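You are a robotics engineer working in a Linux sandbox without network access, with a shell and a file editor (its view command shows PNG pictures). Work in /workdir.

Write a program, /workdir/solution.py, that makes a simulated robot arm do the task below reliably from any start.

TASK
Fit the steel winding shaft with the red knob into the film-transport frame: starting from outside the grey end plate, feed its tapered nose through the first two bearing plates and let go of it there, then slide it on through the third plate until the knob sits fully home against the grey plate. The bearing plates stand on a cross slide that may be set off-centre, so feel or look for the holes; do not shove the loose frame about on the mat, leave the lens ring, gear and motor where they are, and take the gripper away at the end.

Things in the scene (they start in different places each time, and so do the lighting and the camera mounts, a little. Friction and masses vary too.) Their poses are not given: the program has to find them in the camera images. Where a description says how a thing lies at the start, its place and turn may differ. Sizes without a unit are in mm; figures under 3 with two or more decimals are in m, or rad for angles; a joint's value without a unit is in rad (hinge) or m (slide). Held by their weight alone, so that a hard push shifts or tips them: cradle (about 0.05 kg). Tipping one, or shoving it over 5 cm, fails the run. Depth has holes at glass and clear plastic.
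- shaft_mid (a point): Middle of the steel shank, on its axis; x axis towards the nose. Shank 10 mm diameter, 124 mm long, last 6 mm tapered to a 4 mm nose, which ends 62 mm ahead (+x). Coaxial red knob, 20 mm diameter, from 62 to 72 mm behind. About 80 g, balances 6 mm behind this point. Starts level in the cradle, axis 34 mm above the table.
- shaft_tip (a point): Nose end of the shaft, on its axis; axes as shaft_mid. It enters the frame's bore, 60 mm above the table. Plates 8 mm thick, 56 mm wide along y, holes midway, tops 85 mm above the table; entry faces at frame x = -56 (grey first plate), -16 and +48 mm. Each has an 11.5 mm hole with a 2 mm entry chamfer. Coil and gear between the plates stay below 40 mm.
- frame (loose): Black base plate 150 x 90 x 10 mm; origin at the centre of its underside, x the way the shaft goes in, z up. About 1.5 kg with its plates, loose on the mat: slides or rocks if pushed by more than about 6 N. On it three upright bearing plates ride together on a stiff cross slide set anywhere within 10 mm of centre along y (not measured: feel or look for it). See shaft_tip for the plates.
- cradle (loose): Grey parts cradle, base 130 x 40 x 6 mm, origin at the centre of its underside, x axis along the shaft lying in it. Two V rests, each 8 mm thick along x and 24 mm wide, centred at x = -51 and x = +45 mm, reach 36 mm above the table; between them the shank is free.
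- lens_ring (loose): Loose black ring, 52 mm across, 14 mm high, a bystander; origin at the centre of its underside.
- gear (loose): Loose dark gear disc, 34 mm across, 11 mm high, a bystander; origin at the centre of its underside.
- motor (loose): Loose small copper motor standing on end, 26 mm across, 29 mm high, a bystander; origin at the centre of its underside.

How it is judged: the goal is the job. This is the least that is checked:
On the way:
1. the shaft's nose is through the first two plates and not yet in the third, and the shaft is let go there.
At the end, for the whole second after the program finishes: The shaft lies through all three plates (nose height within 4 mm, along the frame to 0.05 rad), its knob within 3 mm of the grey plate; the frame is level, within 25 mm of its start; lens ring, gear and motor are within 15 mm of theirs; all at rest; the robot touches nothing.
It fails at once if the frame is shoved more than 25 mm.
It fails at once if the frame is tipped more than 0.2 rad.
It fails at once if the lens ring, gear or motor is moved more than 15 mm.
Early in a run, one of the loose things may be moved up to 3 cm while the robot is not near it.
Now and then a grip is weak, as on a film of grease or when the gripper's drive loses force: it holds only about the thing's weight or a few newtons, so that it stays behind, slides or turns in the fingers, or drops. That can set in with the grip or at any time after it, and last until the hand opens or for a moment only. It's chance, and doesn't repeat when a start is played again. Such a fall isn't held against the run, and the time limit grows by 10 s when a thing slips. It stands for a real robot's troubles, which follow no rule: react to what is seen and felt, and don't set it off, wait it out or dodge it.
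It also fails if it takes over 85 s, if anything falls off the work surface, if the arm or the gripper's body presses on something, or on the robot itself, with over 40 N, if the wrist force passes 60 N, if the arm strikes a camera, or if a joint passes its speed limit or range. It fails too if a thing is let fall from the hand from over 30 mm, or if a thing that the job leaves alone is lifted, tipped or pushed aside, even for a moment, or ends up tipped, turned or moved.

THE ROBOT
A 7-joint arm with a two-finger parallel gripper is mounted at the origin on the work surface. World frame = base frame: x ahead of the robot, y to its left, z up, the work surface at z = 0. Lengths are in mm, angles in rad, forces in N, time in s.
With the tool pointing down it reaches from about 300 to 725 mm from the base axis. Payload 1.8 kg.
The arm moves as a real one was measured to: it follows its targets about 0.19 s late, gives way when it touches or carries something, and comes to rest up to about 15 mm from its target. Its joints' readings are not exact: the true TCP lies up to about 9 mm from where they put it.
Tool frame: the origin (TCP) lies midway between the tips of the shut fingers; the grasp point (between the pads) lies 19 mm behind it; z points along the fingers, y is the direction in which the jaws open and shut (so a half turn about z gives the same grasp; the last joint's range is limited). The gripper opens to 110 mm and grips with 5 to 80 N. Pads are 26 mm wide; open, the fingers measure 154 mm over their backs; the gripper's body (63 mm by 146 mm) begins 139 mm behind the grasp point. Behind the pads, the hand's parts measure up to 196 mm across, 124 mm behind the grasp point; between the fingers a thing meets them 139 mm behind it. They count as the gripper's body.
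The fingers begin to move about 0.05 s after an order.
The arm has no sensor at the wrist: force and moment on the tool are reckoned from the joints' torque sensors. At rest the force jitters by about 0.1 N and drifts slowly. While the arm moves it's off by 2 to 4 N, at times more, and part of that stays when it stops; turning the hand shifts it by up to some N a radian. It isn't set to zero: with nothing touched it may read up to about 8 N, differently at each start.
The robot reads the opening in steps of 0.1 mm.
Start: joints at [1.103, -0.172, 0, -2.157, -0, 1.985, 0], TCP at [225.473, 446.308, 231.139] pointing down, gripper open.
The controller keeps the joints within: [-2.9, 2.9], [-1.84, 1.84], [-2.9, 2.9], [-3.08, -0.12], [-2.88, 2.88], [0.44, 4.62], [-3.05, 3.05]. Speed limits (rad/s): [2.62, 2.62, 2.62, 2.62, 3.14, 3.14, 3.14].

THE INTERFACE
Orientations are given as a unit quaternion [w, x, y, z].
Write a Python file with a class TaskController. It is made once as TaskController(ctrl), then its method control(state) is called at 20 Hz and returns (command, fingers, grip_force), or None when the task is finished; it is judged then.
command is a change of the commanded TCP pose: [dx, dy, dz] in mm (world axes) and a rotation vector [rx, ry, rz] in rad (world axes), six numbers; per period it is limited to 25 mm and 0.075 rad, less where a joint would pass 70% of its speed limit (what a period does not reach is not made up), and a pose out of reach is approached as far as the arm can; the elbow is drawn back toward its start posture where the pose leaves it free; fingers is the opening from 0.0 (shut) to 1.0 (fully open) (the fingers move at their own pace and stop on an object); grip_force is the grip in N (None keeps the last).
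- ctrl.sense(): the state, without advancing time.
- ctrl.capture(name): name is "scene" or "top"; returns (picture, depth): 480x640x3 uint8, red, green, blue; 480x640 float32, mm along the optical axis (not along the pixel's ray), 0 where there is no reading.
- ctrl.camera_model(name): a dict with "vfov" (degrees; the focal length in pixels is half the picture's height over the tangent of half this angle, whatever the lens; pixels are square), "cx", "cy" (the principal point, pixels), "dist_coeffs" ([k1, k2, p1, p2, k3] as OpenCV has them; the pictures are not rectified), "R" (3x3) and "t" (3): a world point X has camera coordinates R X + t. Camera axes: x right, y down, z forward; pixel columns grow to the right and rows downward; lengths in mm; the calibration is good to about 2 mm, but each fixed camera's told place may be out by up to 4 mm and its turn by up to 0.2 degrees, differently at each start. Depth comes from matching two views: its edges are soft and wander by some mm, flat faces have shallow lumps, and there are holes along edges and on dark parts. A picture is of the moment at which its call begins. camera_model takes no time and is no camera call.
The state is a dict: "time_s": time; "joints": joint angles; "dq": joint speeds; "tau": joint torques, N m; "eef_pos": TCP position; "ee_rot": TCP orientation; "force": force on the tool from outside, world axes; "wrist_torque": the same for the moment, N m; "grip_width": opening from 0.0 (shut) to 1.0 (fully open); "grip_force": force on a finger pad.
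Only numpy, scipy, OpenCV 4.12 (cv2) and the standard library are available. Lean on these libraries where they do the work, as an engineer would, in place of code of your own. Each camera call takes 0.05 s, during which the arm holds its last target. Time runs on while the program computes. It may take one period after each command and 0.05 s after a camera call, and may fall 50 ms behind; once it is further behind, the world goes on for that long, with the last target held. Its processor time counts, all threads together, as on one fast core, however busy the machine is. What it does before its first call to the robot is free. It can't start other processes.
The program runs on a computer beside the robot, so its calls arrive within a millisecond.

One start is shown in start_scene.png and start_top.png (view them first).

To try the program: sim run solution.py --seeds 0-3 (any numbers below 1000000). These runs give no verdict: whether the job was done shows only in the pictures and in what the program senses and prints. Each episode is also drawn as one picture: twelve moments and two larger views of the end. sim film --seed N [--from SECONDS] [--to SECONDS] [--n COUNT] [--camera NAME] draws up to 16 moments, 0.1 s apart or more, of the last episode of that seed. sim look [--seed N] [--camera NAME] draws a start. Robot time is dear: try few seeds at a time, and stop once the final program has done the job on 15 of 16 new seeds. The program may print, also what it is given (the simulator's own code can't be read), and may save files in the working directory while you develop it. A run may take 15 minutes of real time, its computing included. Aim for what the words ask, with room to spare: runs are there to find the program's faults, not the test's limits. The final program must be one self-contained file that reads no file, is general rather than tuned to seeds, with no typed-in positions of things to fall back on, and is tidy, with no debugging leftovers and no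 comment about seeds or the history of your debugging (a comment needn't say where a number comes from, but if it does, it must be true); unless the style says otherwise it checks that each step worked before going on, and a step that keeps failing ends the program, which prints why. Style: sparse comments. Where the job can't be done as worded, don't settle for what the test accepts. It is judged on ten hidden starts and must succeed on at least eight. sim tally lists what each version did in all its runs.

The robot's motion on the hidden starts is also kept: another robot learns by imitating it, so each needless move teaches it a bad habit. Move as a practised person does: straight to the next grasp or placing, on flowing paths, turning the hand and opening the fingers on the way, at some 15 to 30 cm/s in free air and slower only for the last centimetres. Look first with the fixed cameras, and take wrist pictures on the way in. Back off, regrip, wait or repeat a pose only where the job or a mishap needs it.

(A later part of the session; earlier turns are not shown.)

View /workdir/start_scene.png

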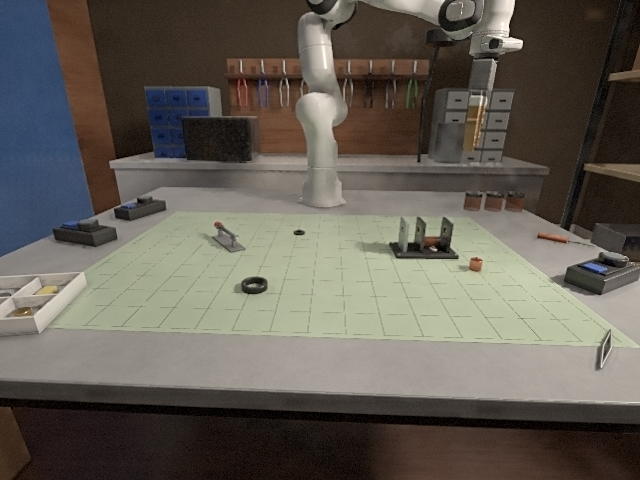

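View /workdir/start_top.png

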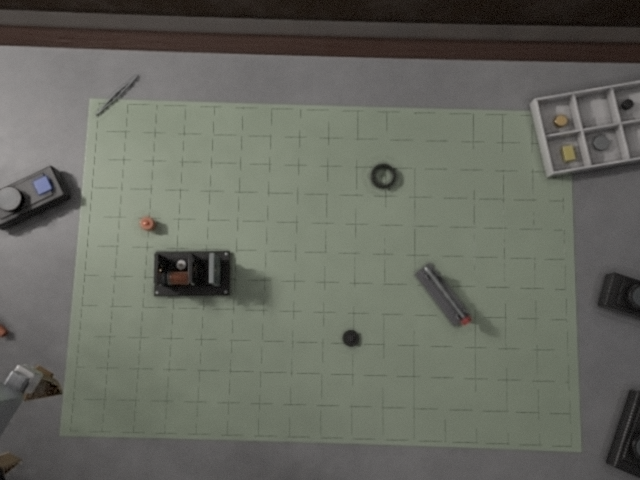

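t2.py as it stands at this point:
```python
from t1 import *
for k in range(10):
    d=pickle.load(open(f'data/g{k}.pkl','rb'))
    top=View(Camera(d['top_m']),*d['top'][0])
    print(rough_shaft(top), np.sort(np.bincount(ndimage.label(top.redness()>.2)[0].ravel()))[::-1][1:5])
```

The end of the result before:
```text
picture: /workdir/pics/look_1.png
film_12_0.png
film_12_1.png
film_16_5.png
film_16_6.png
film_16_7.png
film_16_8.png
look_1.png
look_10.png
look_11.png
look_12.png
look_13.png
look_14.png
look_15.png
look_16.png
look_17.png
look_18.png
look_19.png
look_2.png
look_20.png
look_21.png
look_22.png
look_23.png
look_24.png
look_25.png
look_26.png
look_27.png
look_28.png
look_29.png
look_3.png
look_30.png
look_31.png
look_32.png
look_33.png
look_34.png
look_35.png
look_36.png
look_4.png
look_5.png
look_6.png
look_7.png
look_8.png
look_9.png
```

```bash
cd /workdir; python3 - <<'E'
import cv2,numpy as np
I=[cv2.resize(cv2.imread(f'pics/look_{k}.png'),(640,480))[90:420,70:570] for k in range(1,37)]
I=[cv2.resize(i,None,fx=.66,fy=.66,interpolation=cv2.INTER_AREA) for i in I]
cv2.imwrite('z.png',np.vstack([np.hstack(I[k*6:k*6+6]) for k in range(6)]));print(cv2.imread('pics/look_1.png').shape)
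E
```

View /workdir/z.png

```text
(480, 640, 3)
```

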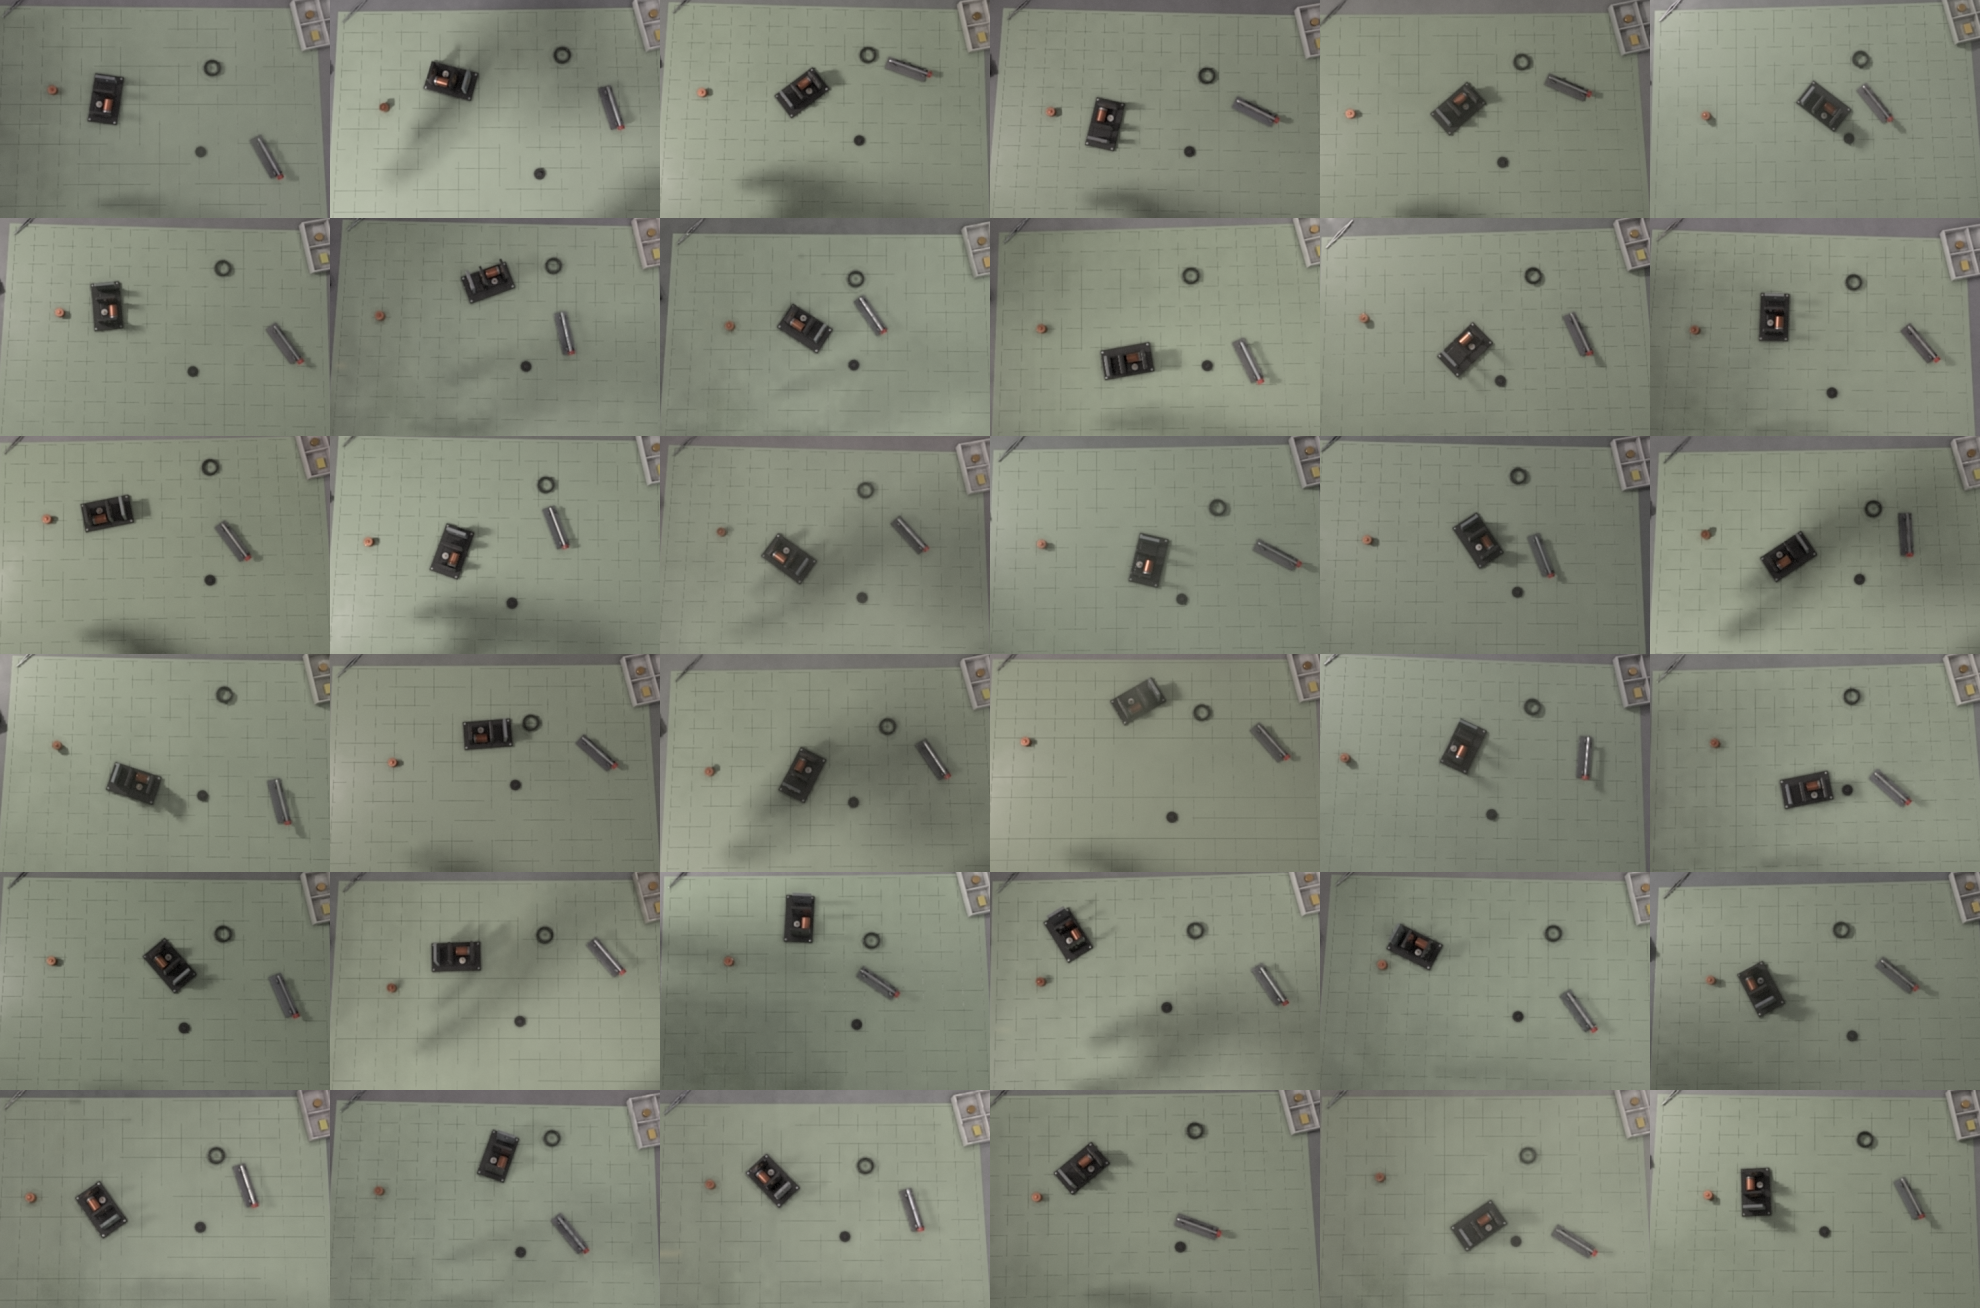

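```bash
cd /workdir; cat > solution.py <<'E'
"""Fit the winding shaft into the film-transport frame.

Edge models of the hand, frame and shaft are matched to both fixed cameras in one Kalman filter, which also
tracks the errors of the joint readings and the camera mounts. A friction-compensating servo follows blended paths.
"""
import itertools

import cv2
import numpy as np
from scipy import ndimage
from scipy.spatial import ConvexHull
from scipy.spatial.transform import Rotation

PERIOD = 0.05
UP = np.array([0.0, 0.0, 1.0])

# Franka arm: modified DH rows (a, d, alpha in quarter turns)
DH = ((0, 333, 0), (0, 0, -1), (0, 316, 1), (82.5, 0, 1), (-82.5, 384, -1), (0, 0, 1), (88, 0, 1))
FLANGE, TOOL = 107.0, 348.3
READING_ERROR = np.array([-0.8, 2.3, -1.3, -5.0, 22.0, -6.0, -9.0]) / 1000
WRIST_REACH = (240.0, 670.0)
STROKE, PAD = 110.0, 13.0

ENTRY, BORE_Z, PLATE_TOP = -56.0, 60.0, 85.0
NOSE, KNOB, KNOB_BACK, REST_Z = 62.0, -67.0, -72.0, 34.0
THROUGH_TWO, HOME = 48.0, 124.0  # depths of the nose behind the entry face

GRASP_AT, GRASP_DEPTH, OPENING, GRIP = -24.0, 17.0, 34.0, 40.0
STANDOFF = 14.0

# Filter state. Frame: x, y, yaw, slide. Loose shaft: x, y, z, yaw, tilt. Held shaft: grasp place, depth, tilt.
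JOINTS, FRAME, LOOSE, HELD = np.arange(7), np.arange(19, 23), np.arange(23, 28), np.arange(28, 31)
MOUNT = {"top": np.arange(7, 13), "scene": np.arange(13, 19)}


class Failure(Exception):
    pass


def unit(v):
    return v / (np.linalg.norm(v, axis=-1, keepdims=True) + 1e-12)


def pose(position, yaw=0.0, tilt=0.0):
    """A positive tilt dips the x axis."""
    c, s, ct, st = np.cos(yaw), np.sin(yaw), np.cos(tilt), np.sin(tilt)
    x, y, z = position
    return np.array([[c * ct, -s, c * st, x], [s * ct, c, s * st, y], [-st, 0, ct, z], [0, 0, 0, 1]])


def moved(transform, points):
    return np.asarray(points, float) @ transform[:3, :3].T + transform[:3, 3]


def links(joints):
    frames, transform = [], np.eye(4)
    for (a, d, quarter), c, s in zip(DH, np.cos(joints), np.sin(joints)):
        ca, sa = 1 - abs(quarter), quarter
        transform = transform @ np.array(
            [[c, -s, 0, a], [s * ca, c * ca, -sa, -sa * d], [s * sa, c * sa, ca, ca * d], [0, 0, 0, 1]])
        frames.append(transform)
    return np.array(frames)


def hand_pose(joints):
    """At the TCP, with z up the fingers and y the jaws' direction."""
    return links(joints)[-1] @ pose((0, 0, TOOL)) @ np.diag([1, -1, -1, 1])


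def jacobian(frames, length):
    axes, origins = frames[:, :3, 2], frames[:, :3, 3]
    return np.vstack([np.cross(axes, origins[-1] + length * axes[-1] - origins).T / 1000, axes.T])


def twist(a, b):
    """From pose b to pose a, in m and rad."""
    return np.r_[(a[:3, 3] - b[:3, 3]) / 1000, Rotation.from_matrix(a[:3, :3] @ b[:3, :3].T).as_rotvec()]


def box(low, high):
    return np.array(list(itertools.product(*zip(low, high))), float)


def lathe(*sections, sides=16):
    angles = np.arange(sides) * 2 * np.pi / sides
    return np.concatenate([np.c_[np.full(sides, x), r * np.cos(angles), r * np.sin(angles)] for x, r in sections])


SHAFT = [lathe((KNOB_BACK, 10), (-62, 10)), lathe((-62, 5), (56, 5), (NOSE, 2))]
CRADLE_BASE = box((-65, -20, -REST_Z), (65, 20, 6 - REST_Z))
WRIST_CAP = moved(pose((86.7, 74.7, 0), np.pi / 2 - 0.2), lathe((0, 34), (0.3, 34), sides=32))
HAND_BODY = box((-22.9, -72.7, 158.6), (22.9, 72.7, 230.2))
FINGER = np.array([(x, y, z) for x in (-12.5, 12.5)
                   for y, z in ((0.25, 0), (1.9, 0), (22.1, 40), (35.7, 80), (40, 120), (0.25, 120))])
FINGER_MOUNT = box((-12.9, 12.1, 120.6), (12.9, 42.8, 142.9))


def hand_solids(transform, width):
    jaws = [(part + (0, width / 2, 0)) * (1, side, 1) for part in (FINGER, FINGER_MOUNT) for side in (1, -1)]
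    return [moved(transform, part) for part in [HAND_BODY] + jaws]


def frame_pose(x):
    return pose((*x[FRAME[:2]], 0), x[FRAME[2]])


def frame_solids(x):
    slide = x[FRAME[3]]
    plates = [box((face, slide - 28, 10), (face + 8, slide + 28, PLATE_TOP)) for face in (ENTRY, -16, 48)]
    return [moved(frame_pose(x), part) for part in [box((-75, -45, 0), (75, 45, 10))] + plates]


def bore_pose(x):
    return frame_pose(x) @ pose((ENTRY, x[FRAME[3]], BORE_Z))


def loose_pose(x):
    return pose(x[LOOSE[:3]], *x[LOOSE[3:]])


def loose_solids(x):
    return [moved(loose_pose(x), part) for part in SHAFT]


def cradled_solids(x):
    return loose_solids(x) + [moved(loose_pose(x), CRADLE_BASE)]


def held_pose(x, side):
    """The shaft in the hand's frame; side is 1 if the nose points along the hand's x axis, else -1."""
    place, depth, tilt = x[HELD]
    return pose((0, 0, depth), np.pi * (side < 0), tilt) @ pose((-place, 0, 0))


def pierces(points, rays, planes, margin, both_ways):
    rate = rays @ planes[:, :3].T + 1e-12
    t = (margin - points @ planes[:, :3].T - planes[:, 3]) / rate
    enter, leave = np.where(rate < 0, t, -np.inf).max(1), np.where(rate > 0, t, np.inf).min(1)
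    return leave > (enter if both_ways else np.maximum(enter, 0))


def visible_edges(solids, screens, eye, creases):
    """Samples on the outline of convex solids, each as two corner indices and the share between them."""
    hulls = [ConvexHull(solid) for solid in solids]
    ends, first = [], 0
    for hull in hulls:
        normals = hull.equations[:, :3]
        facing = normals @ eye + hull.equations[:, 3] > 0
        border = ~facing[hull.neighbors]
        if creases:
            sharp = (normals[hull.neighbors] * normals[:, None]).sum(2) < 0.5
            border |= sharp & (hull.neighbors > np.arange(len(normals))[:, None])
        face, side = np.nonzero(facing[:, None] & border)
        ends.append(first + np.c_[hull.simplices[face, side - 1], hull.simplices[face, side - 2]])
        first += len(hull.points)
    ends, corners = np.concatenate(ends), np.concatenate(solids)
    a, b = corners[ends[:, 0]], corners[ends[:, 1]]
    counts = (np.linalg.norm(np.cross(b - a, unit(a - eye)), axis=1) / 4 + 0.7).astype(int)
    share = np.concatenate([(np.arange(n) + 0.5) / max(n, 1) for n in counts])[:, None]
    ends = np.repeat(ends, counts, 0)
    points = corners[ends[:, 0]] * (1 - share) + corners[ends[:, 1]] * share
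    rays = unit(eye - points)
    clear = np.ones(len(points), bool)
    for hull in hulls:
        clear &= ~pierces(points, rays, hull.equations, -0.05, not creases)
    for screen in screens:
        clear &= ~pierces(points, rays, ConvexHull(screen).equations, 3.0, False)
    return ends[clear], share[clear]


def sample(image, pixels, method=cv2.INTER_LINEAR):
    grid = np.ascontiguousarray(pixels, np.float32)
    return cv2.remap(image, grid, None, method, borderMode=cv2.BORDER_REPLICATE)


class View:
    """One picture, with its camera and the robot's state at that moment."""

    def __init__(self, name, model, state, picture, depth):
        focal = picture.shape[0] / 2 / np.tan(np.radians(model["vfov"]) / 2)
        self.matrix = np.array([[focal, 0, model["cx"]], [0, focal, model["cy"]], [0, 0, 1]])
        self.distortion = np.asarray(model["dist_coeffs"], float)
        self.rotation = np.asarray(model["R"], float)
        self.eye = -self.rotation.T @ np.asarray(model["t"], float)
        self.name, self.rgb, self.depth = name, picture.astype(np.float32), depth
        self.joints, self.width = state["joints"], state["grip_width"] * STROKE

    def project(self, points):
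        local = (np.reshape(points, (-1, 3)) - self.eye) @ self.rotation.T
        pixels = cv2.projectPoints(local, np.zeros(3), np.zeros(3), self.matrix, self.distortion)[0]
        return pixels.reshape(*np.shape(points)[:-1], 2)

    def rays(self, pixels):
        flat = cv2.undistortPoints(np.reshape(pixels, (-1, 1, 2)).astype(float), self.matrix, self.distortion)[:, 0]
        return np.c_[flat, np.ones(len(flat))] @ self.rotation

    def at_height(self, pixels, z):
        rays = self.rays(pixels)
        return self.eye + rays * ((np.reshape(z, (-1, 1)) - self.eye[2]) / rays[:, 2:])

    def redness(self):
        r, g, b = cv2.split(cv2.GaussianBlur(self.rgb, (0, 0), 1.0))
        return (r - g - 2 * np.abs(g - b)) / (r + 25)

    def matness(self):
        """1 on the green mat, in light or shade, and 0 on other things."""
        r, g, b = cv2.split(cv2.GaussianBlur(self.rgb, (0, 0), 0.8))
        green = g - (r + b) / 2
        hue = green / (g + 15)
        usual_hue, usual_green = (np.percentile(image[::8, ::8], 75) for image in (hue, green))
        return np.clip(np.minimum(hue / usual_hue, 1.6 * green / usual_green), 0, 1)


class Edges:
    """A model's visible edge points in a view, linearised about the filter state x."""

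    def __init__(self, view, model, x, free, screens=(), creases=False):
        mount = MOUNT[view.name]

        def corners(state):
            points = np.concatenate(model(state))
            return points + state[mount[:3]] + np.cross(state[mount[3:]], points - view.eye)

        def between(values):
            return values[..., ends[:, 0], :] * (1 - share) + values[..., ends[:, 1], :] * share

        ends, share = visible_edges(model(x), screens, view.eye, creases)
        world = np.array([corners(x)] + [corners(x + 1e-4 * step) for step in np.eye(len(x))[free]])
        image = view.project(world)
        pixels = between(image)
        u, v = np.round(pixels[0]).astype(int).T
        rows, columns = view.depth.shape
        depth = view.depth[v.clip(0, rows - 1), u.clip(0, columns - 1)]
        keep = (u > 4) & (u < columns - 5) & (v > 4) & (v < rows - 5)
        keep &= (depth == 0) | (depth > (between(world[0]) - view.eye) @ view.rotation[2] - 110)
        self.view, self.x, self.count = view, x, keep.sum()
        self.pixels = pixels[0, keep]
        self.along = unit(image[0, ends[keep, 1]] - image[0, ends[keep, 0]])
        self.normal = self.along[:, ::-1] * (1, -1)
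        self.flow = np.zeros((len(x), self.count, 2))
        self.flow[free] = (pixels[1:, keep] - self.pixels) / 1e-4
        self.slopes = (self.flow * self.normal).sum(2).T

    def search(self, covariance, image):
        """Try a grid over the three least certain directions; gives the best state and its gain over staying put."""
        values, vectors = np.linalg.eigh(covariance)
        root = vectors * np.sqrt(np.maximum(values, 0))
        _, spread, directions = np.linalg.svd(self.slopes @ root / np.sqrt(self.count), full_matrices=False)
        spread = spread[:3] + 1e-9
        cell = max(0.5, (np.prod(5.6 * spread + 0.5) / 6000) ** (1 / 3))
        axes = [np.arange(-n, n + 1) * cell for n in (2.8 * spread / cell).astype(int)]
        grid = np.stack(np.meshgrid(*axes), -1).reshape(-1, 3)
        grid = grid[np.linalg.norm(grid / spread, axis=1) < 3.3]
        basis = root @ directions[:3].T / spread
        some = slice(None, None, 1 + self.count // 90)
        flow = np.tensordot(basis.T, self.flow[:, some], 1)
        pixels = (self.pixels[some] + np.tensordot(grid, flow, 1)).astype(np.float32)
        low = np.maximum(np.min(pixels.reshape(-1, 2).T.copy(), 1).astype(int) - 3, 0)
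        high = np.max(pixels.reshape(-1, 2).T.copy(), 1).astype(int) + 5
        patch = np.atleast_3d(image)[low[1]:high[1], low[0]:high[0]]
        gx, gy = (np.atleast_3d(cv2.Sobel(patch, -1, k, 1 - k, scale=1 / 8)) for k in (1, 0))
        tensor = np.dstack([(gx * gx).mean(2), (gx * gy).mean(2), (gy * gy).mean(2)])
        nx, ny = self.normal[some].T.astype(np.float32)
        power = np.einsum("gpk,kp->gp", sample(tensor, pixels - low), np.array([nx * nx, 2 * nx * ny, ny * ny]))
        score = np.tanh(np.sqrt(np.maximum(power, 0)) / 15).mean(1) - 0.004 * ((grid / spread) ** 2).sum(1)
        near = np.linalg.norm(grid, axis=1) < 0.75
        return self.x + basis @ grid[score.argmax()], score.max() - score[near].max()

    def refine(self, mean, covariance):
        """A robust Kalman update; also gives the share of points that found their edge."""
        offsets = np.arange(-4, 4.01, 0.25)
        grid = self.pixels[:, None] + offsets[:, None] * self.normal[:, None]
        profile = sum(sample(self.view.rgb, grid + k * self.along[:, None], cv2.INTER_CUBIC) for k in (-0.7, 0, 0.7))
        rise = ndimage.gaussian_filter1d(profile, 1.5, axis=1, order=1, mode="nearest") * 4 / 3
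        contrast = np.sqrt((rise ** 2).mean(2))
        left, middle, right = contrast[:, :-2], contrast[:, 1:-1], contrast[:, 2:]
        peaks = np.sqrt(middle) * (middle >= left) * (middle > right)
        places = offsets[1:-1] + 0.125 * (left - right) / np.minimum(left - 2 * middle + right, -1e-6)
        expected = np.zeros(self.count)
        for gate in (1.5, 1.2, 1.0, 0.8, 0.8):
            merit = peaks * np.exp(-0.5 * ((offsets[1:-1] - expected[:, None]) / gate) ** 2)
            best = np.arange(self.count), merit.argmax(1)
            found = np.where(merit[best] > 0, places[best], 9)
            strength = np.clip((middle[best] - 2) / 12, 0, 1)
            weight = strength / (0.6 + (found - expected) ** 2 / (0.6 * gate ** 2)) ** 2
            # Each picture has errors of its own: a small shift, and edges creeping towards their dark side.
            rows = np.c_[self.slopes, 0.15 * self.normal, 0.3 * np.sign(rise[:, 1:-1][best].sum(1))]
            prior = np.eye(rows.shape[1])
            prior[:-3, :-3] = covariance
            posterior = np.linalg.solve(np.eye(len(prior)) + prior @ (rows.T * weight) @ rows, prior)
            start = np.r_[mean - self.x, 0, 0, 0]
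            step = start + posterior @ (rows.T * weight) @ (found - rows @ start)
            expected = rows @ step
        support = np.mean(strength * (np.abs(found - expected) < 0.6))
        return self.x + step[:-3], (posterior + posterior.T)[:-3, :-3] / 2, support


def pixels_of(mask):
    return np.argwhere(mask)[:, ::-1]


def disc(size):
    return cv2.getStructuringElement(cv2.MORPH_ELLIPSE, (size, size))


def rough_frame(top, things):
    """The frame from its patch on the mat; the middle plate stands nearer to the entry end."""
    solid = ndimage.binary_fill_holes(cv2.morphologyEx(things.astype(np.uint8), cv2.MORPH_CLOSE, disc(5)))
    labels, count = ndimage.label(cv2.morphologyEx(solid.astype(np.uint8), cv2.MORPH_OPEN, disc(31)))
    for index in range(1, count + 1):
        patch = labels == index
        centre, size, angle = cv2.minAreaRect(top.at_height(pixels_of(patch), 8)[:, :2].astype(np.float32))
        if abs(max(size) - 150) + abs(min(size) - 90) > 60:
            continue
        yaw = np.radians(angle + 90 * (size[1] > size[0]))
        around = (cv2.dilate(patch.astype(np.uint8), disc(21)) > 0) & (top.depth > 0)
        pixels = pixels_of(around)
        height = top.rays(pixels)[:, 2] * top.depth[around]
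        tall = pixels[height > np.percentile(height, 10) + 58]
        if len(tall) < 60:
            continue
        local = moved(np.linalg.inv(pose((*centre, 0), yaw)), top.at_height(tall, PLATE_TOP))
        (first, right), (last, left) = np.percentile(local[:, :2], (4, 96), axis=0)
        inner = local[:, 0] - (first + last) / 2
        sign = 1 if np.sum(np.sign(inner) * (np.abs(inner) < 30)) < 0 else -1
        return np.array([*centre, yaw + np.pi * (sign < 0), np.clip(sign * (left + right) / 2, -10, 10)])
    return None


class Tracker:
    """Knows where the hand, the frame and the shaft are."""

    def __init__(self):
        mount = [2.5] * 3 + [0.002] * 3
        self.x = np.r_[READING_ERROR, np.zeros(24)]
        self.covariance = np.diag(np.r_[0.003, 0.003, 0.003, 0.003, 0.006, 0.004, 0.008, mount, mount, np.zeros(12)] ** 2)
        self.cradled = True
        self.mat = self.clearance = self.first_view = None

    def assume(self, indices, values, sigma):
        self.x = self.x.copy()
        self.x[indices] = values
        self.covariance = self.loosened(indices, sigma)

    def loosened(self, indices, sigma):
        covariance = self.covariance.copy()
        covariance[indices] = covariance[:, indices] = 0
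        covariance[indices, indices] = np.square(sigma)
        return covariance

    def hand(self, joints):
        return hand_pose(joints + self.x[JOINTS])

    def hand_screens(self, view):
        return hand_solids(self.hand(view.joints), view.width)

    def update(self, view, model, free, least, image=None, **options):
        """Match a model and keep the result if enough of its edges were found."""
        free = np.r_[free, MOUNT[view.name]]
        edges = Edges(view, model, self.x, free, **options)
        if edges.count < 20:
            return 0.0
        start, _ = edges.search(self.covariance, view.rgb if image is None else image)
        edges = Edges(view, model, start, free, **options)
        if edges.count < 20:
            return 0.0
        x, covariance, support = edges.refine(self.x, self.covariance)
        if support >= least:
            self.x, self.covariance = x, covariance
        return support

    def check(self, view, model, free, sigma, least, **options):
        """Whether a thing is "there", has "moved" (then it is found anew), is "missing" or is "hidden"."""
        edges = Edges(view, model, self.x, free, **options)
        if edges.count < 20:
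            return "hidden"
        wide = np.zeros_like(self.covariance)
        wide[free, free] = np.square(sigma)
        start, gain = edges.search(wide, view.rgb)
        support = edges.refine(self.x, 0 * wide)[2]
        if gain > 0.05:
            edges = Edges(view, model, start, free, **options)
            if edges.count >= 20:
                x, covariance, better = edges.refine(self.x, wide)
                if better > max(least, support + 0.12):
                    self.assume(free, x[free], np.sqrt(np.diag(covariance)[free]) + 0.02 * np.array(sigma))
                    return "moved"
        return "there" if support > 0.6 * least else "missing"

    def see_hand(self, view):
        def model(x):
            joints = view.joints + x[JOINTS]
            if view.name == "top":
                return [moved(links(joints)[5], WRIST_CAP)]
            return hand_solids(hand_pose(joints), view.width)

        self.covariance[JOINTS, JOINTS] += 0.0001 ** 2
        return self.update(view, model, JOINTS, 0.6 if view.name == "top" else 0.4)

    def survey(self, top, scene):
        matness = top.matness()
        green = cv2.morphologyEx((matness > 0.6).astype(np.uint8), cv2.MORPH_OPEN, disc(5))
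        outlines = cv2.findContours(green, cv2.RETR_EXTERNAL, cv2.CHAIN_APPROX_SIMPLE)[0]
        mat = cv2.fillConvexPoly(np.zeros_like(green), cv2.convexHull(max(outlines, key=cv2.contourArea)), 1)
        self.mat, self.first_view = cv2.erode(mat, disc(7)) > 0, top
        self.clearance = cv2.distanceTransform(green, cv2.DIST_L2, 3) * top.eye[2] / top.matrix[0, 0]
        frame = rough_frame(top, self.mat & (green == 0))
        if frame is None:
            return "the frame"
        self.assume(FRAME, frame, (4, 4, 0.04, 3))
        if self.update(top, frame_solids, FRAME, 0.4, creases=True) < 0.4:
            return "the frame's edges"
        self.update(scene, frame_solids, FRAME, 0.35)

        knob = self.find_knob(top)
        if knob is None:
            return "the knob"
        cv2.fillConvexPoly(matness, cv2.convexHull(top.project(np.concatenate(frame_solids(self.x))).astype(np.int32)), 1)
        base = np.mgrid[-60:61:10, -18:19:6, 6 - REST_Z:7 - REST_Z].reshape(3, -1).T
        yaws, cover = self.sweep(top, matness, top.at_height(knob, REST_Z)[0], 0.0, base)
        self.assume_from_knob(top.at_height(knob, REST_Z)[0], yaws[cover.argmin()], 0.0, (4, 4, 0.3, 0.04, 0.002))
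        if self.update(top, cradled_solids, LOOSE, 0.25, image=150 * matness) < 0.25:
            return "the cradle's edges"
        self.update(scene, cradled_solids, LOOSE, 0.45, screens=frame_solids(self.x))
        return None

    def find_knob(self, top):
        redness = top.redness() * self.mat
        _, peak, _, (u, v) = cv2.minMaxLoc(redness)
        if peak < 0.1:
            return None
        labels, _ = ndimage.label(redness > peak / 2)
        return pixels_of(labels == labels[v, u]).mean(0)

    @staticmethod
    def sweep(top, matness, knob, tilt, points):
        """How much mat shows at the shaft's points, for each heading about the knob."""
        yaws = np.linspace(-np.pi, np.pi, 150, endpoint=False)
        world = np.array([moved(pose(knob, yaw, tilt), points - (KNOB, 0, 0)) for yaw in yaws])
        return yaws, sample(matness, top.project(world)).mean(1)

    def assume_from_knob(self, knob, yaw, tilt, sigma):
        self.assume(LOOSE, np.r_[moved(pose(knob, yaw, tilt), (-KNOB, 0, 0)), yaw, tilt], sigma)

    def find_stray_shaft(self, top, scene):
        pixel = self.find_knob(top)
        if pixel is None:
            return False
        ray = top.at_height(pixel, np.arange(10, 100, 1.0))
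        redness = sample(scene.redness(), scene.project(ray)[None])[0]
        knob = ray[redness.argmax()] if redness.max() > 0.1 else ray[0]
        if knob[2] < 14:
            knob = ray[0]
        matness = top.matness()
        axis = np.mgrid[-50:60:6, 0:1, 0:1].reshape(3, -1).T
        before, trials = (self.x, self.covariance), []
        for tilt in np.arcsin((knob[2] - np.array([5, 20, REST_Z, BORE_Z])) / 124):
            yaws, cover = self.sweep(top, matness, knob, tilt, axis)
            cover -= 0.4 * self.sweep(top, matness, knob, tilt, np.r_[axis + (0, 11, 0), axis - (0, 11, 0)])[1]
            dips = np.flatnonzero(cover == ndimage.minimum_filter1d(cover, 9, mode="wrap"))
            for yaw in yaws[dips[np.argsort(cover[dips])[:2]]]:
                self.x, self.covariance = before
                self.assume_from_knob(knob, yaw, tilt, (2, 2, 1.5, 0.06, 0.03))
                support = self.update(top, loose_solids, LOOSE, 0)
                support += self.update(scene, loose_solids, LOOSE, 0.3, screens=frame_solids(self.x))
                trials.append((support, self.x[LOOSE]))
        support, found = max(trials, key=lambda trial: trial[0])
        self.x, self.covariance = before
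        self.assume(LOOSE, found, (1, 1, 1, 0.02, 0.02))
        self.cradled = False
        return support > 0.6

    def check_frame(self, view):
        return self.check(view, frame_solids, FRAME[:3], (12, 12, 0.08), 0.45,
                          screens=self.hand_screens(view), creases=view.name == "top")

    def check_loose(self, view):
        return self.check(view, cradled_solids if self.cradled else loose_solids, LOOSE[[0, 1, 3]], (12, 12, 0.1), 0.5,
                          screens=self.hand_screens(view) + frame_solids(self.x))

    def check_held(self, view, side):
        hand = self.hand(view.joints)
        return self.check(view, lambda x: [moved(hand @ held_pose(x, side), part) for part in SHAFT],
                          HELD, (6, 3, 0.1), 0.5, screens=self.hand_screens(view) + frame_solids(self.x))

    def free_spot(self, near):
        spots = np.mgrid[350:650:20, -400:400:20, 0:1].reshape(3, -1).T.astype(float)
        room = sample(self.clearance, self.first_view.project(spots)[None])[0]
        room = np.minimum(room, np.linalg.norm(spots - frame_pose(self.x)[:3, 3], axis=1) - 100)
        cost = np.linalg.norm(spots - near, axis=1) + 20 * np.maximum(110 - room, 0)
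        return spots[np.argmin(cost + 20 * np.maximum(np.linalg.norm(spots, axis=1) - 620, 0))]


class Servo:
    """Turns a reference pose into commands, allowing for the arm's lag, softness and joint friction."""

    LEAD = 0.1
    STIFFNESS = np.diag([40.0, 30, 50, 25, 35, 25, 10]), np.diag([360.0] * 3 + [11] * 3)
    DAMPING = np.diag([5.0, 7.4, 6.2, 6.2, 3.7, 2.5, 1.2]), np.diag([39.0] * 3 + [1.5] * 3)
    FRICTION = np.array([0.85, 0.85, 0.6, 0.61, 0.73, 0.61, 0.27])
    BIAS = np.array([0, -0.6, -0.33, -0.29, 0.04, -0.12, 0])
    WINDUP = np.array([0.003] * 3 + [0.009] * 3)

    def __init__(self, state):
        self.target = hand_pose(state["joints"])
        self.integral, self.error, self.sliding = np.zeros(6), np.zeros(6), np.zeros(7)
        self.load, self.firm = 0.0, True

    def command(self, state, hand, references, pausing):
        """references: the wanted hand poses LEAD from now and one and two periods before that."""
        velocity = twist(references[0], references[1]) / PERIOD
        acceleration = (velocity - twist(references[1], references[2]) / PERIOD) / PERIOD
        joints, speeds = state["joints"], state["dq"]
        frames = links(joints)
        tool, flange = jacobian(frames, TOOL), jacobian(frames, FLANGE)
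        inverse = np.linalg.pinv(tool)
        null = np.eye(7) - inverse @ tool
        self.error = error = twist(references[2], hand)
        slowness = velocity - 0.075 * acceleration - tool @ speeds

        wanted = inverse @ (velocity + 4 * error + 0.14 * slowness + 0.035 * acceleration)
        wanted += 0.75 * null @ speeds - 0.21 * null[2] * joints[2]
        self.sliding += 0.6 * (np.tanh(wanted / 0.01) - self.sliding)
        stiffness, damping = (own + flange.T @ cartesian @ flange for own, cartesian in (self.STIFFNESS, self.DAMPING))
        torque = damping @ (inverse @ velocity + null @ speeds) + self.FRICTION * self.sliding
        torque += self.BIAS + self.load * tool[2]
        if self.firm:
            self.integral += 3 * PERIOD * np.clip(error, -self.WINDUP, self.WINDUP)
            self.integral = np.clip(self.integral, -7 * self.WINDUP, 7 * self.WINDUP)

        step = twist(references[0], self.target) + twist(hand_pose(joints), hand)
        step += tool @ np.linalg.solve(stiffness, torque) + 0.015 * acceleration + pausing * PERIOD / 2 * velocity
        step += 0.8 * error + 0.05 * slowness + self.integral
        step /= max(1, np.linalg.norm(step[:3]) / 0.0245, np.linalg.norm(step[3:]) / 0.073)
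        step[:3] *= 1000
        self.target[:3, 3] += step[:3]
        self.target[:3, :3] = Rotation.from_rotvec(step[3:]).as_matrix() @ self.target[:3, :3]
        return step


def ease(time, duration, ramp):
    """Share of a move done: steady speed between two cosine ramps."""
    def run_up(t):
        t = np.maximum(t, 0)
        return np.where(t < ramp, (t - ramp / np.pi * np.sin(np.pi * t / ramp)) / 2, t - ramp / 2)

    ramp = min(ramp, duration / 2)
    time = np.clip(time, 0, duration)
    return (run_up(time) - run_up(time - duration + ramp)) / (duration - ramp)


def timing(change, speed=260.0):
    """Duration and ramp of a move in (x, y, z, yaw, tilt)."""
    distance, angle = np.linalg.norm(change[:3]), np.linalg.norm(change[3:])
    cruise = max(distance / speed, angle / 1.15)
    ramp = np.clip(max(np.sqrt(distance / 330), np.sqrt(angle / 2)), 0.25, 0.8)
    return max(cruise, ramp) + ramp, ramp


class Path:
    """The hand's reference (x, y, z, yaw, tilt) as a sum of overlapping smooth moves."""

    def __init__(self, start):
        self.goal, self.moves, self.end = np.array(start, float), [], 0.0

    def add(self, change, start, duration, ramp=1.0):
        self.moves = [move for move in self.moves if move[1] + move[2] > start - 20] + [(change, start, duration, ramp)]
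        self.goal = self.goal + change
        self.end = max(self.end, start + duration)

    def at(self, time):
        return self.goal - sum(change * (1 - ease(time - start, duration, ramp))
                               for change, start, duration, ramp in self.moves if start + duration > time)

    def brake(self, time, duration):
        here = self.at(time)
        change = (here - self.at(time - 0.01)) / 0.01 * duration
        self.goal, self.moves, self.end = here - change / 2, [], time
        self.add(change, time - duration, 2 * duration)


def wrist_strain(hand):
    """How far the wrist would be outside the arm's easy reach."""
    axis = hand[:3, 2]
    top = hand[:3, 3] + TOOL * axis
    outward = top * (1, 1, 0)
    reach = np.linalg.norm(top - DH[6][0] * unit(outward - axis * (outward @ axis)) - DH[0][1] * UP)
    return max(WRIST_REACH[0] - reach, reach - WRIST_REACH[1], 0)


class TaskController:
    def __init__(self, ctrl):
        self.ctrl, self.state = ctrl, ctrl.sense()
        self.tracker, self.servo = Tracker(), Servo(self.state)
        hand = self.hand()
        self.path = Path([*hand[:3, 3], np.arctan2(hand[1, 0], hand[0, 0]), 0])
        self.opening, self.grip = STROKE, GRIP
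        self.side, self.holding, self.pausing = 1, False, False
        self.force = np.array(self.state["force"])
        self.job = self.run()

    def control(self, state):
        self.state, self.pausing = state, False
        self.force += 0.4 * (state["force"] - self.force)
        try:
            next(self.job)
        except StopIteration:
            return None
        except Failure as failure:
            print(f"Stopped: {failure}.")
            return None
        self.state = self.ctrl.sense()
        points = [self.path.at(self.now - k * PERIOD) for k in range(3)]
        references = [pose(point[:3], *point[3:]) for point in points]
        return self.servo.command(self.state, self.hand(), references, self.pausing), self.opening / STROKE, self.grip

    @property
    def now(self):
        return self.state["time_s"] + Servo.LEAD

    @property
    def width(self):
        return self.state["grip_width"] * STROKE

    @property
    def dropped(self):
        return self.holding and self.width < 2.5

    def hand(self):
        return self.tracker.hand(self.state["joints"])

    def in_bore(self, point):
        return moved(np.linalg.inv(bore_pose(self.tracker.x)), point)

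    def nose_depth(self):
        return self.in_bore(moved(self.hand() @ held_pose(self.tracker.x, self.side), (NOSE, 0, 0)))[0]

    def capture(self, name):
        state = self.ctrl.sense()
        view = View(name, self.ctrl.camera_model(name), state, *self.ctrl.capture(name))
        self.state = self.ctrl.sense()
        return view

    def look(self, name, hand=True):
        self.pausing = True
        yield
        view = self.capture(name)
        if hand:
            self.tracker.see_hand(view)
            yield
        return view

    def until(self, time):
        while self.now < time and not self.dropped:
            yield

    def settle(self):
        while self.now < self.path.end + Servo.LEAD:
            yield

    def shift(self, change, speed=260.0, delay=0.0):
        change = np.pad(np.asarray(change, float), (0, 5 - len(change)))
        self.path.add(change, self.now + delay, *timing(change, speed))

    def aim(self, goal):
        """Blend a corrected goal into the moves under way."""
        change = goal - self.path.goal
        if np.linalg.norm(change * (1, 1, 1, 100, 100)) > 0.2:
            self.shift(change, 120)

    def hand_goal(self, shaft, held, yaw_near):
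        """The path point at which a shaft held as given has this pose."""
        place, depth, tilt = held
        heading, lean = np.arctan2(shaft[1, 0], shaft[0, 0]), -np.arcsin(shaft[2, 0]) - tilt
        position = moved(shaft, (place, 0, 0)) - depth * pose(UP, heading, lean)[:3, 2]
        yaw = heading + np.pi * (self.side < 0)
        return np.r_[position, yaw + 2 * np.pi * np.round((yaw_near - yaw) / (2 * np.pi)), self.side * lean]

    def bore_goal(self, depth, held, offset=(0, 0)):
        shaft = bore_pose(self.tracker.x) @ pose((depth - NOSE, *offset))
        return self.hand_goal(shaft, held, self.path.goal[3])

    def unwound(self, goal):
        """The same pose with the yaw that keeps the last joint in its range."""
        turns = np.round((np.arctan2(goal[1], goal[0]) - goal[3]) / (2 * np.pi))
        return goal + (0, 0, 0, 2 * np.pi * turns, 0)

    def travel(self, goal, floor):
        """Rise, cross and sink in one flow, clear of the frame and above floor; gives the crossing's start and duration."""
        start = self.path.goal
        across = (goal - start) * (1, 1, 0, 1, 1)
        duration, ramp = timing(across)
        times = np.arange(0, duration + PERIOD, PERIOD)
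        shares = ease(times, duration, ramp)
        body = np.array([(x, y, 0) for x in (-PAD, PAD) for y in (-35, 0, 35)])
        if self.holding:
            body = np.r_[body, moved(held_pose(self.tracker.x, self.side), np.outer(np.linspace(-72, 62, 8), (1, 0, 0)))]
        to_bore = np.linalg.inv(bore_pose(self.tracker.x))
        local = np.array([moved(to_bore @ pose(p[:3], *p[3:]), body) for p in start + shares[:, None] * across])
        gap = np.linalg.norm(np.maximum(np.abs(local[..., :2] - (56, 0)) - (56, 28), 0), axis=2).min(1)
        sweep = np.linalg.norm(across[:2]) + 80 * abs(across[3])
        needed = np.maximum(floor, PLATE_TOP + 25 - 2.5 * np.maximum(gap - 15, 0))
        needed = np.minimum(needed, start[2] + 4 * sweep * shares)
        needed = np.minimum(needed, goal[2] + 4 * sweep * (1 - shares))
        top = max(needed.max(), start[2], goal[2])
        up, down = np.eye(5)[2] * (top - start[2]), np.eye(5)[2] * (goal[2] - top)
        rise, sink = timing(up, 200), timing(down, 120)
        delays = np.arange(0, duration + rise[0], PERIOD)
        early = next((d for d in delays if np.all(start[2] + up[2] * ease(times + d, *rise) > needed - 3)), rise[0])
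        late = next((d for d in delays if d + sink[0] >= duration
                     and np.all(top + down[2] * ease(times - d, *sink) > needed - 3)), duration)
        begin = self.now + early
        self.path.add(up, self.now, *rise)
        self.path.add(across, begin, duration, ramp)
        self.path.add(down, begin + late, *sink)
        return begin, duration

    def plan_grasp(self):
        """Choose the hand's side and lean so that both the grasp and the insertion lie within reach."""
        shaft = loose_pose(self.tracker.x)
        height = moved(shaft, (GRASP_AT, 0, 0))[2]
        tilt, entry = self.tracker.x[LOOSE[4]], bore_pose(self.tracker.x) @ pose((-STANDOFF - NOSE, 0, 0))
        options = []
        for self.side, lean in itertools.product((1, -1), np.arange(0, 0.41, 0.025)):
            depth = min(GRASP_DEPTH, height - 1.0 - PAD * abs(np.sin(lean + tilt)))
            held = np.array([GRASP_AT, depth, -lean])
            grasp, insert = (self.unwound(self.hand_goal(target, held, 0)) for target in (shaft, entry))
            cost = 30 * lean + 0.3 * abs(grasp[3] - self.path.goal[3]) + abs(insert[3] - grasp[3])
            for point in (grasp, insert):
                cost += wrist_strain(pose(point[:3], *point[3:]))
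                cost += 100 * max(abs(np.arctan2(point[1], point[0]) - point[3]) - 2.75, 0)
            options.append((cost, self.side, held, grasp))
        _, self.side, held, grasp = min(options, key=lambda option: option[0])
        return held, grasp

    def pick(self):
        """Grasp the loose shaft; gives whether it is between the fingers."""
        tracker = self.tracker
        held, grasp = self.plan_grasp()
        hover = np.array([0, 0, 45, 0, 0])

        def goal():
            return self.hand_goal(loose_pose(tracker.x), held, grasp[3])

        begin, duration = self.travel(grasp + hover, 65)
        self.opening, self.grip = OPENING, GRIP
        if duration > 2:
            for share, name in ((0.2, "scene"), (0.35, "top"), (0.48, "scene"), (0.6, "top")):
                yield from self.until(begin + share * duration)
                view = yield from self.look(name)
                if name == "top":
                    tracker.check_loose(view)
                    self.aim(goal() + hover)
        for _ in range(4):
            yield from self.until(self.path.end - 0.85)
            found = tracker.check_loose((yield from self.look("scene")))
            self.aim(goal() + hover)
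            if found in ("there", "hidden"):
                break
            yield from self.settle()
        else:
            return False
        self.shift(-hover, 70, max(self.path.end - self.now - 0.6, 0))
        yield from self.until(self.path.end - 0.5)
        yield from self.look("scene")
        self.aim(goal())
        deadline = self.path.end + 1.5
        while self.now < self.path.end or (np.linalg.norm(self.servo.error[:3]) > 0.0012 and self.now < deadline):
            yield

        self.opening, self.servo.firm = 0.0, False
        closed = self.now + 0.45
        tracker.check_frame((yield from self.look("top", hand=False)))
        yield from self.until(closed)
        self.servo.firm = True
        if not 3 < self.width < 13:
            return False
        local = np.linalg.inv(self.hand() @ pose((0, 0, 0), np.pi * (self.side < 0))) @ loose_pose(tracker.x)
        place = -local[0, 3] / local[0, 0]
        tracker.assume(HELD, (place, moved(local, (place, 0, 0))[2], -np.arcsin(local[2, 0])), (1, 1, 0.005))
        self.holding, self.servo.load = True, 0.8
        return True

    def feed_depth(self):
        """As deep as the fingers can carry the nose before they near the grey plate."""
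        place, depth, tilt = self.tracker.x[HELD]
        lean = -tilt
        front = PAD / np.cos(lean) + max((PLATE_TOP - BORE_Z) * np.tan(lean), -depth * np.tan(lean))
        return min(NOSE - place - front - 5, 75)

    def grip_is_usable(self, found):
        _, depth, tilt = self.tracker.x[HELD]
        return found != "missing" and depth > 2 and -0.45 < tilt < 0.3 and self.feed_depth() > THROUGH_TWO + 6

    def inspect(self):
        """Look at the hand, the held shaft and the frame; gives what became of the shaft."""
        view = yield from self.look("scene")
        found = self.tracker.check_held(view, self.side)
        yield
        self.tracker.check_frame(view)
        return found

    def carry(self):
        """Bring the nose before the grey plate; gives whether the shaft arrived well held."""
        def goal():
            return self.bore_goal(-STANDOFF, self.tracker.x[HELD])

        begin, duration = self.travel(self.unwound(goal()), 65)
        yield from self.until(begin + 0.3 * duration)
        if not self.dropped:
            self.tracker.check_frame((yield from self.look("top")))
            self.aim(goal())
        yield from self.until(begin + 0.6 * duration)
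        for final in (False, True, True, True, True):
            if self.dropped:
                return False
            found = yield from self.inspect()
            if found == "moved" and not self.grip_is_usable(found):
                return False
            self.aim(goal())
            if final and found in ("there", "hidden"):
                yield from self.until(self.path.end - 0.1)
                return not self.dropped
            yield from self.until(self.path.end - (0 if final else 0.65))
        return False

    def press(self, direction, limit, rest):
        """Follow the path until it ends or the way is blocked; gives whether it was blocked."""
        while self.now < self.path.end + Servo.LEAD and not self.dropped:
            resistance = (rest - self.force) @ direction
            lag = 1000 * self.servo.error[:3] @ direction
            if resistance + lag > limit and lag > 0.8:
                self.path.brake(self.now, 0.1)
                self.path.add(np.r_[-(lag + 3) * direction, 0, 0], self.now, 0.2)
                return True
            yield
        return False

    def feed(self):
        """Pass the nose through two plates, feeling around the hole if it is blocked; gives whether it is through."""
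        tracker = self.tracker
        for offset in ((0, 0), (0, 0), (3.5, 0), (-3.5, 0), (0, 3.5), (0, -3.5)):
            direction = bore_pose(tracker.x)[:3, 0]
            change = self.bore_goal(self.nose_depth(), tracker.x[HELD], offset) - self.path.goal
            if np.any(offset):
                self.shift(change)
                yield from self.settle()
            change = self.bore_goal(self.feed_depth(), tracker.x[HELD], offset) - self.path.goal
            self.path.add(change, self.now, np.linalg.norm(change[:3]) / 33 + 0.35, 0.35)
            yield from self.until(self.now + 0.4)
            self.servo.firm = False
            blocked = yield from self.press(direction, 6.0, self.force.copy())
            if self.dropped:
                return False
            if blocked:
                self.shift(-6 * direction)
                yield from self.settle()
            view = yield from self.look("scene", hand=blocked)
            found = tracker.check_held(view, self.side)
            if self.nose_depth() > THROUGH_TWO + 4:
                return True
            tracker.check_frame(view)
            if not self.grip_is_usable(found):
                return False
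            self.servo.firm = self.nose_depth() < 0
        return False

    def let_go(self):
        self.opening, self.holding, self.servo.load = OPENING, False, 0.0
        yield from self.until(self.now + 0.2)
        self.servo.firm = True

    def push_home(self):
        """Pass back over the knob, shut the fingers behind it and push until it meets the grey plate."""
        tracker = self.tracker
        lean = max(-tracker.x[HELD[2]], 0)
        pushing = np.array([KNOB_BACK - PAD / np.cos(lean) - 10 * np.tan(lean), 14, -lean])

        def reached():
            return self.in_bore(moved(self.hand(), 14 * UP))[0] - pushing[0] + NOSE

        depth = self.nose_depth()
        yield from self.let_go()
        self.shift(self.bore_goal(depth - 8, pushing) - self.path.goal, 150)
        while reached() > depth - 2 and self.now < self.path.end + 1:
            yield
        if reached() > depth - 2:
            raise Failure("the fingers could not pass the knob")
        self.opening, self.grip = 0.0, 20.0
        yield from self.until(self.now + 0.2)
        for _ in range(3):
            direction = bore_pose(tracker.x)[:3, 0]
            change = self.bore_goal(HOME - 8, pushing) - self.path.goal
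            self.shift(change, 55)
            self.path.add(np.r_[14 * direction, 0, 0], max(self.path.end - 0.35, self.now), 1.3, 0.3)
            yield from self.until(self.now + 0.4)
            stopped = yield from self.press(direction, 4.5, self.force.copy())
            depth = reached()
            if stopped and abs(depth - HOME) < 3:
                return
            self.shift(-8 * direction)
            yield from self.settle()
            tracker.check_frame((yield from self.look("scene")))
        raise Failure(f"the knob did not come home (nose {depth:.0f} mm in, {HOME:.0f} mm wanted)")

    def withdraw(self):
        self.shift(-35 * bore_pose(self.tracker.x)[:3, 0], 150)
        self.shift(110 * UP, 200, 0.15)
        yield from self.settle()

    def back_out(self):
        """Leave the bore along its axis."""
        self.path.brake(self.now, 0.3)
        nose = self.in_bore(moved(self.hand() @ held_pose(self.tracker.x, self.side), (NOSE, 0, 0)))
        if self.holding and not self.dropped and -STANDOFF < nose[0] < HOME and np.linalg.norm(nose[1:]) < 15:
            self.shift(-(nose[0] + STANDOFF) * bore_pose(self.tracker.x)[:3, 0], 50)
        yield from self.settle()
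        self.servo.firm = True

    def lay_down(self):
        """Draw a shaft that has turned in the fingers down onto free mat, nose first, and let go of it."""
        heading = self.path.goal[3] + np.pi * (self.side < 0)
        back = -pose(UP, heading)[:3, 0]
        spot = self.tracker.free_spot(self.hand()[:3, 3] * (1, 1, 0))
        self.travel(np.r_[spot - 50 * back + 115 * UP, self.path.goal[3], 0], 180)
        yield from self.until(self.path.end)
        if not self.dropped:
            self.grip = 5.0
            self.shift(70 * back - 111 * UP, 70)
            yield from self.settle()

    def find_again(self):
        tracker = self.tracker
        yield from self.let_go()
        here = self.path.goal
        if here[2] > 45 and tracker.check_loose((yield from self.look("scene"))) == "there":
            return
        azimuth = np.arctan2(here[1], here[0])
        for swing in (0.9, -0.9) if azimuth < 0 else (-0.9, 0.9):
            position = moved(pose(200 * UP, np.clip(azimuth + swing, -1.0, 1.1)), (430, 0, 0))
            yaw = np.arctan2(position[1], position[0]) + np.clip(here[3] - azimuth, -2.5, 2.5)
            self.travel(np.r_[position, yaw, 0], 120)
            yield from self.settle()
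            top = yield from self.look("top")
            scene = yield from self.look("scene")
            tracker.check_frame(top)
            if tracker.find_stray_shaft(top, scene):
                return
        raise Failure("the shaft is lost from sight")

    def run(self):
        for _ in range(3):
            top, scene = self.capture("top"), self.capture("scene")
            unseen = self.tracker.survey(top, scene)
            if not unseen:
                break
            yield from self.until(self.now + 0.3)
        else:
            raise Failure(f"cannot find {unseen}")
        self.tracker.see_hand(scene)
        self.state = self.ctrl.sense()

        for _ in range(4):
            if (yield from self.pick()) and (yield from self.carry()) and (yield from self.feed()):
                break
            yield from self.back_out()
            if self.holding and not self.dropped:
                yield from self.lay_down()
            yield from self.find_again()
        else:
            raise Failure("the shaft could not be picked up and fed through two plates")
        yield from self.push_home()
        yield from self.withdraw()
        print("Done: the knob was felt to meet the grey plate.")
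E
cat > rp.py <<'E'
import pickle,glob,time,sys
from solution import *
np.set_printoptions(precision=2,suppress=True,linewidth=220)
for k in range(10):
    d=pickle.load(open(f'data/g{k}.pkl','rb'));T=Tracker()
    v=[View(n,d[n+'_m'],d['st'],*d[n][0]) for n in('top','scene')]
    sup=[];u=T.update
    def up(*a,**k): r=u(*a,**k);sup.append(r);return r
    T.update=up
    t=time.time();r=T.survey(*v);T.see_hand(v[1]);t1=time.time()
    c=[T.check_frame(v[0]),T.check_frame(v[1]),T.check_loose(v[0]),T.check_loose(v[1])]
    red=v[0].redness()*T.mat;pk=red.max();kn=T.find_knob(v[0]);cv2.circle(red,tuple(kn.astype(int)),12,0,-1)
    print(k,r,T.x[FRAME],T.x[LOOSE],np.array(sup),c,round(t1-t,3),round(time.time()-t1,3),np.array([pk,red.max()]))
E
OMP_NUM_THREADS=1 python3 rp.py
```

```text
0 None [561.69  50.65   1.11   7.92] [ 515.55 -345.54   33.91    0.72   -0.  ] [0.74 0.86 0.8  0.86 0.79] ['there', 'there', 'there', 'there'] 0.209 0.139 [0.33 0.09]
1 None [428.79 123.99   0.53  -8.03] [ 394.88 -229.91   33.97    1.17    0.  ] [0.72 0.84 0.66 0.89 0.76] ['there', 'there', 'there', 'there'] 0.212 0.118 [0.33 0.07]
2 None [603.62 194.14   4.6   -5.33] [ 493.05 -332.22   33.85    0.66   -0.  ] [0.6  0.95 0.85 0.91 0.66] ['there', 'there', 'there', 'there'] 0.155 0.113 [0.31 0.07]
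3 None [552.79  77.92   1.39   3.61] [ 617.18 -242.84   33.89    0.85    0.  ] [0.7  0.85 0.7  0.82 0.75] ['there', 'there', 'there', 'there'] 0.163 0.125 [0.29 0.09]
4 None [525.67 225.12   1.47   1.87] [ 517.97 -137.71   33.87    1.26    0.  ] [0.72 0.82 0.9  0.88 0.76] ['there', 'there', 'there', 'there'] 0.184 0.124 [0.31 0.07]
5 None [531.32 113.93   4.52   9.55] [ 468.99 -274.45   34.      1.05    0.  ] [0.68 0.94 0.33 0.88 0.84] ['there', 'there', 'there', 'there'] 0.165 0.109 [0.23 0.03]
6 None [556.79  78.88   0.26  -8.91] [ 538.96 -391.43   33.92    0.13    0.  ] [0.73 0.89 0.6  0.77 0.73] ['there', 'there', 'there', 'there'] 0.214 0.14 [0.32 0.05]
7 None [477.35 205.53   5.96  -3.77] [ 534.59 -360.94   34.02    0.44   -0.  ] [0.71 0.99 0.61 0.84 0.78] ['there', 'there', 'there', 'there'] 0.148 0.104 [0.34 0.07]
8 None [493.55 157.03   3.22   6.98] [ 400.58 -312.54   33.98   -0.18   -0.  ] [0.74 0.98 0.38 0.77 0.72] ['there', 'there', 'there', 'there'] 0.214 0.103 [0.3  0.08]
9 None [649.12  25.86   5.24   4.81] [ 512.89 -213.55   33.88    0.22   -0.  ] [0.66 0.97 0.42 0.81 0.78] ['there', 'there', 'there', 'there'] 0.162 0.111 [0.27 0.04]
```

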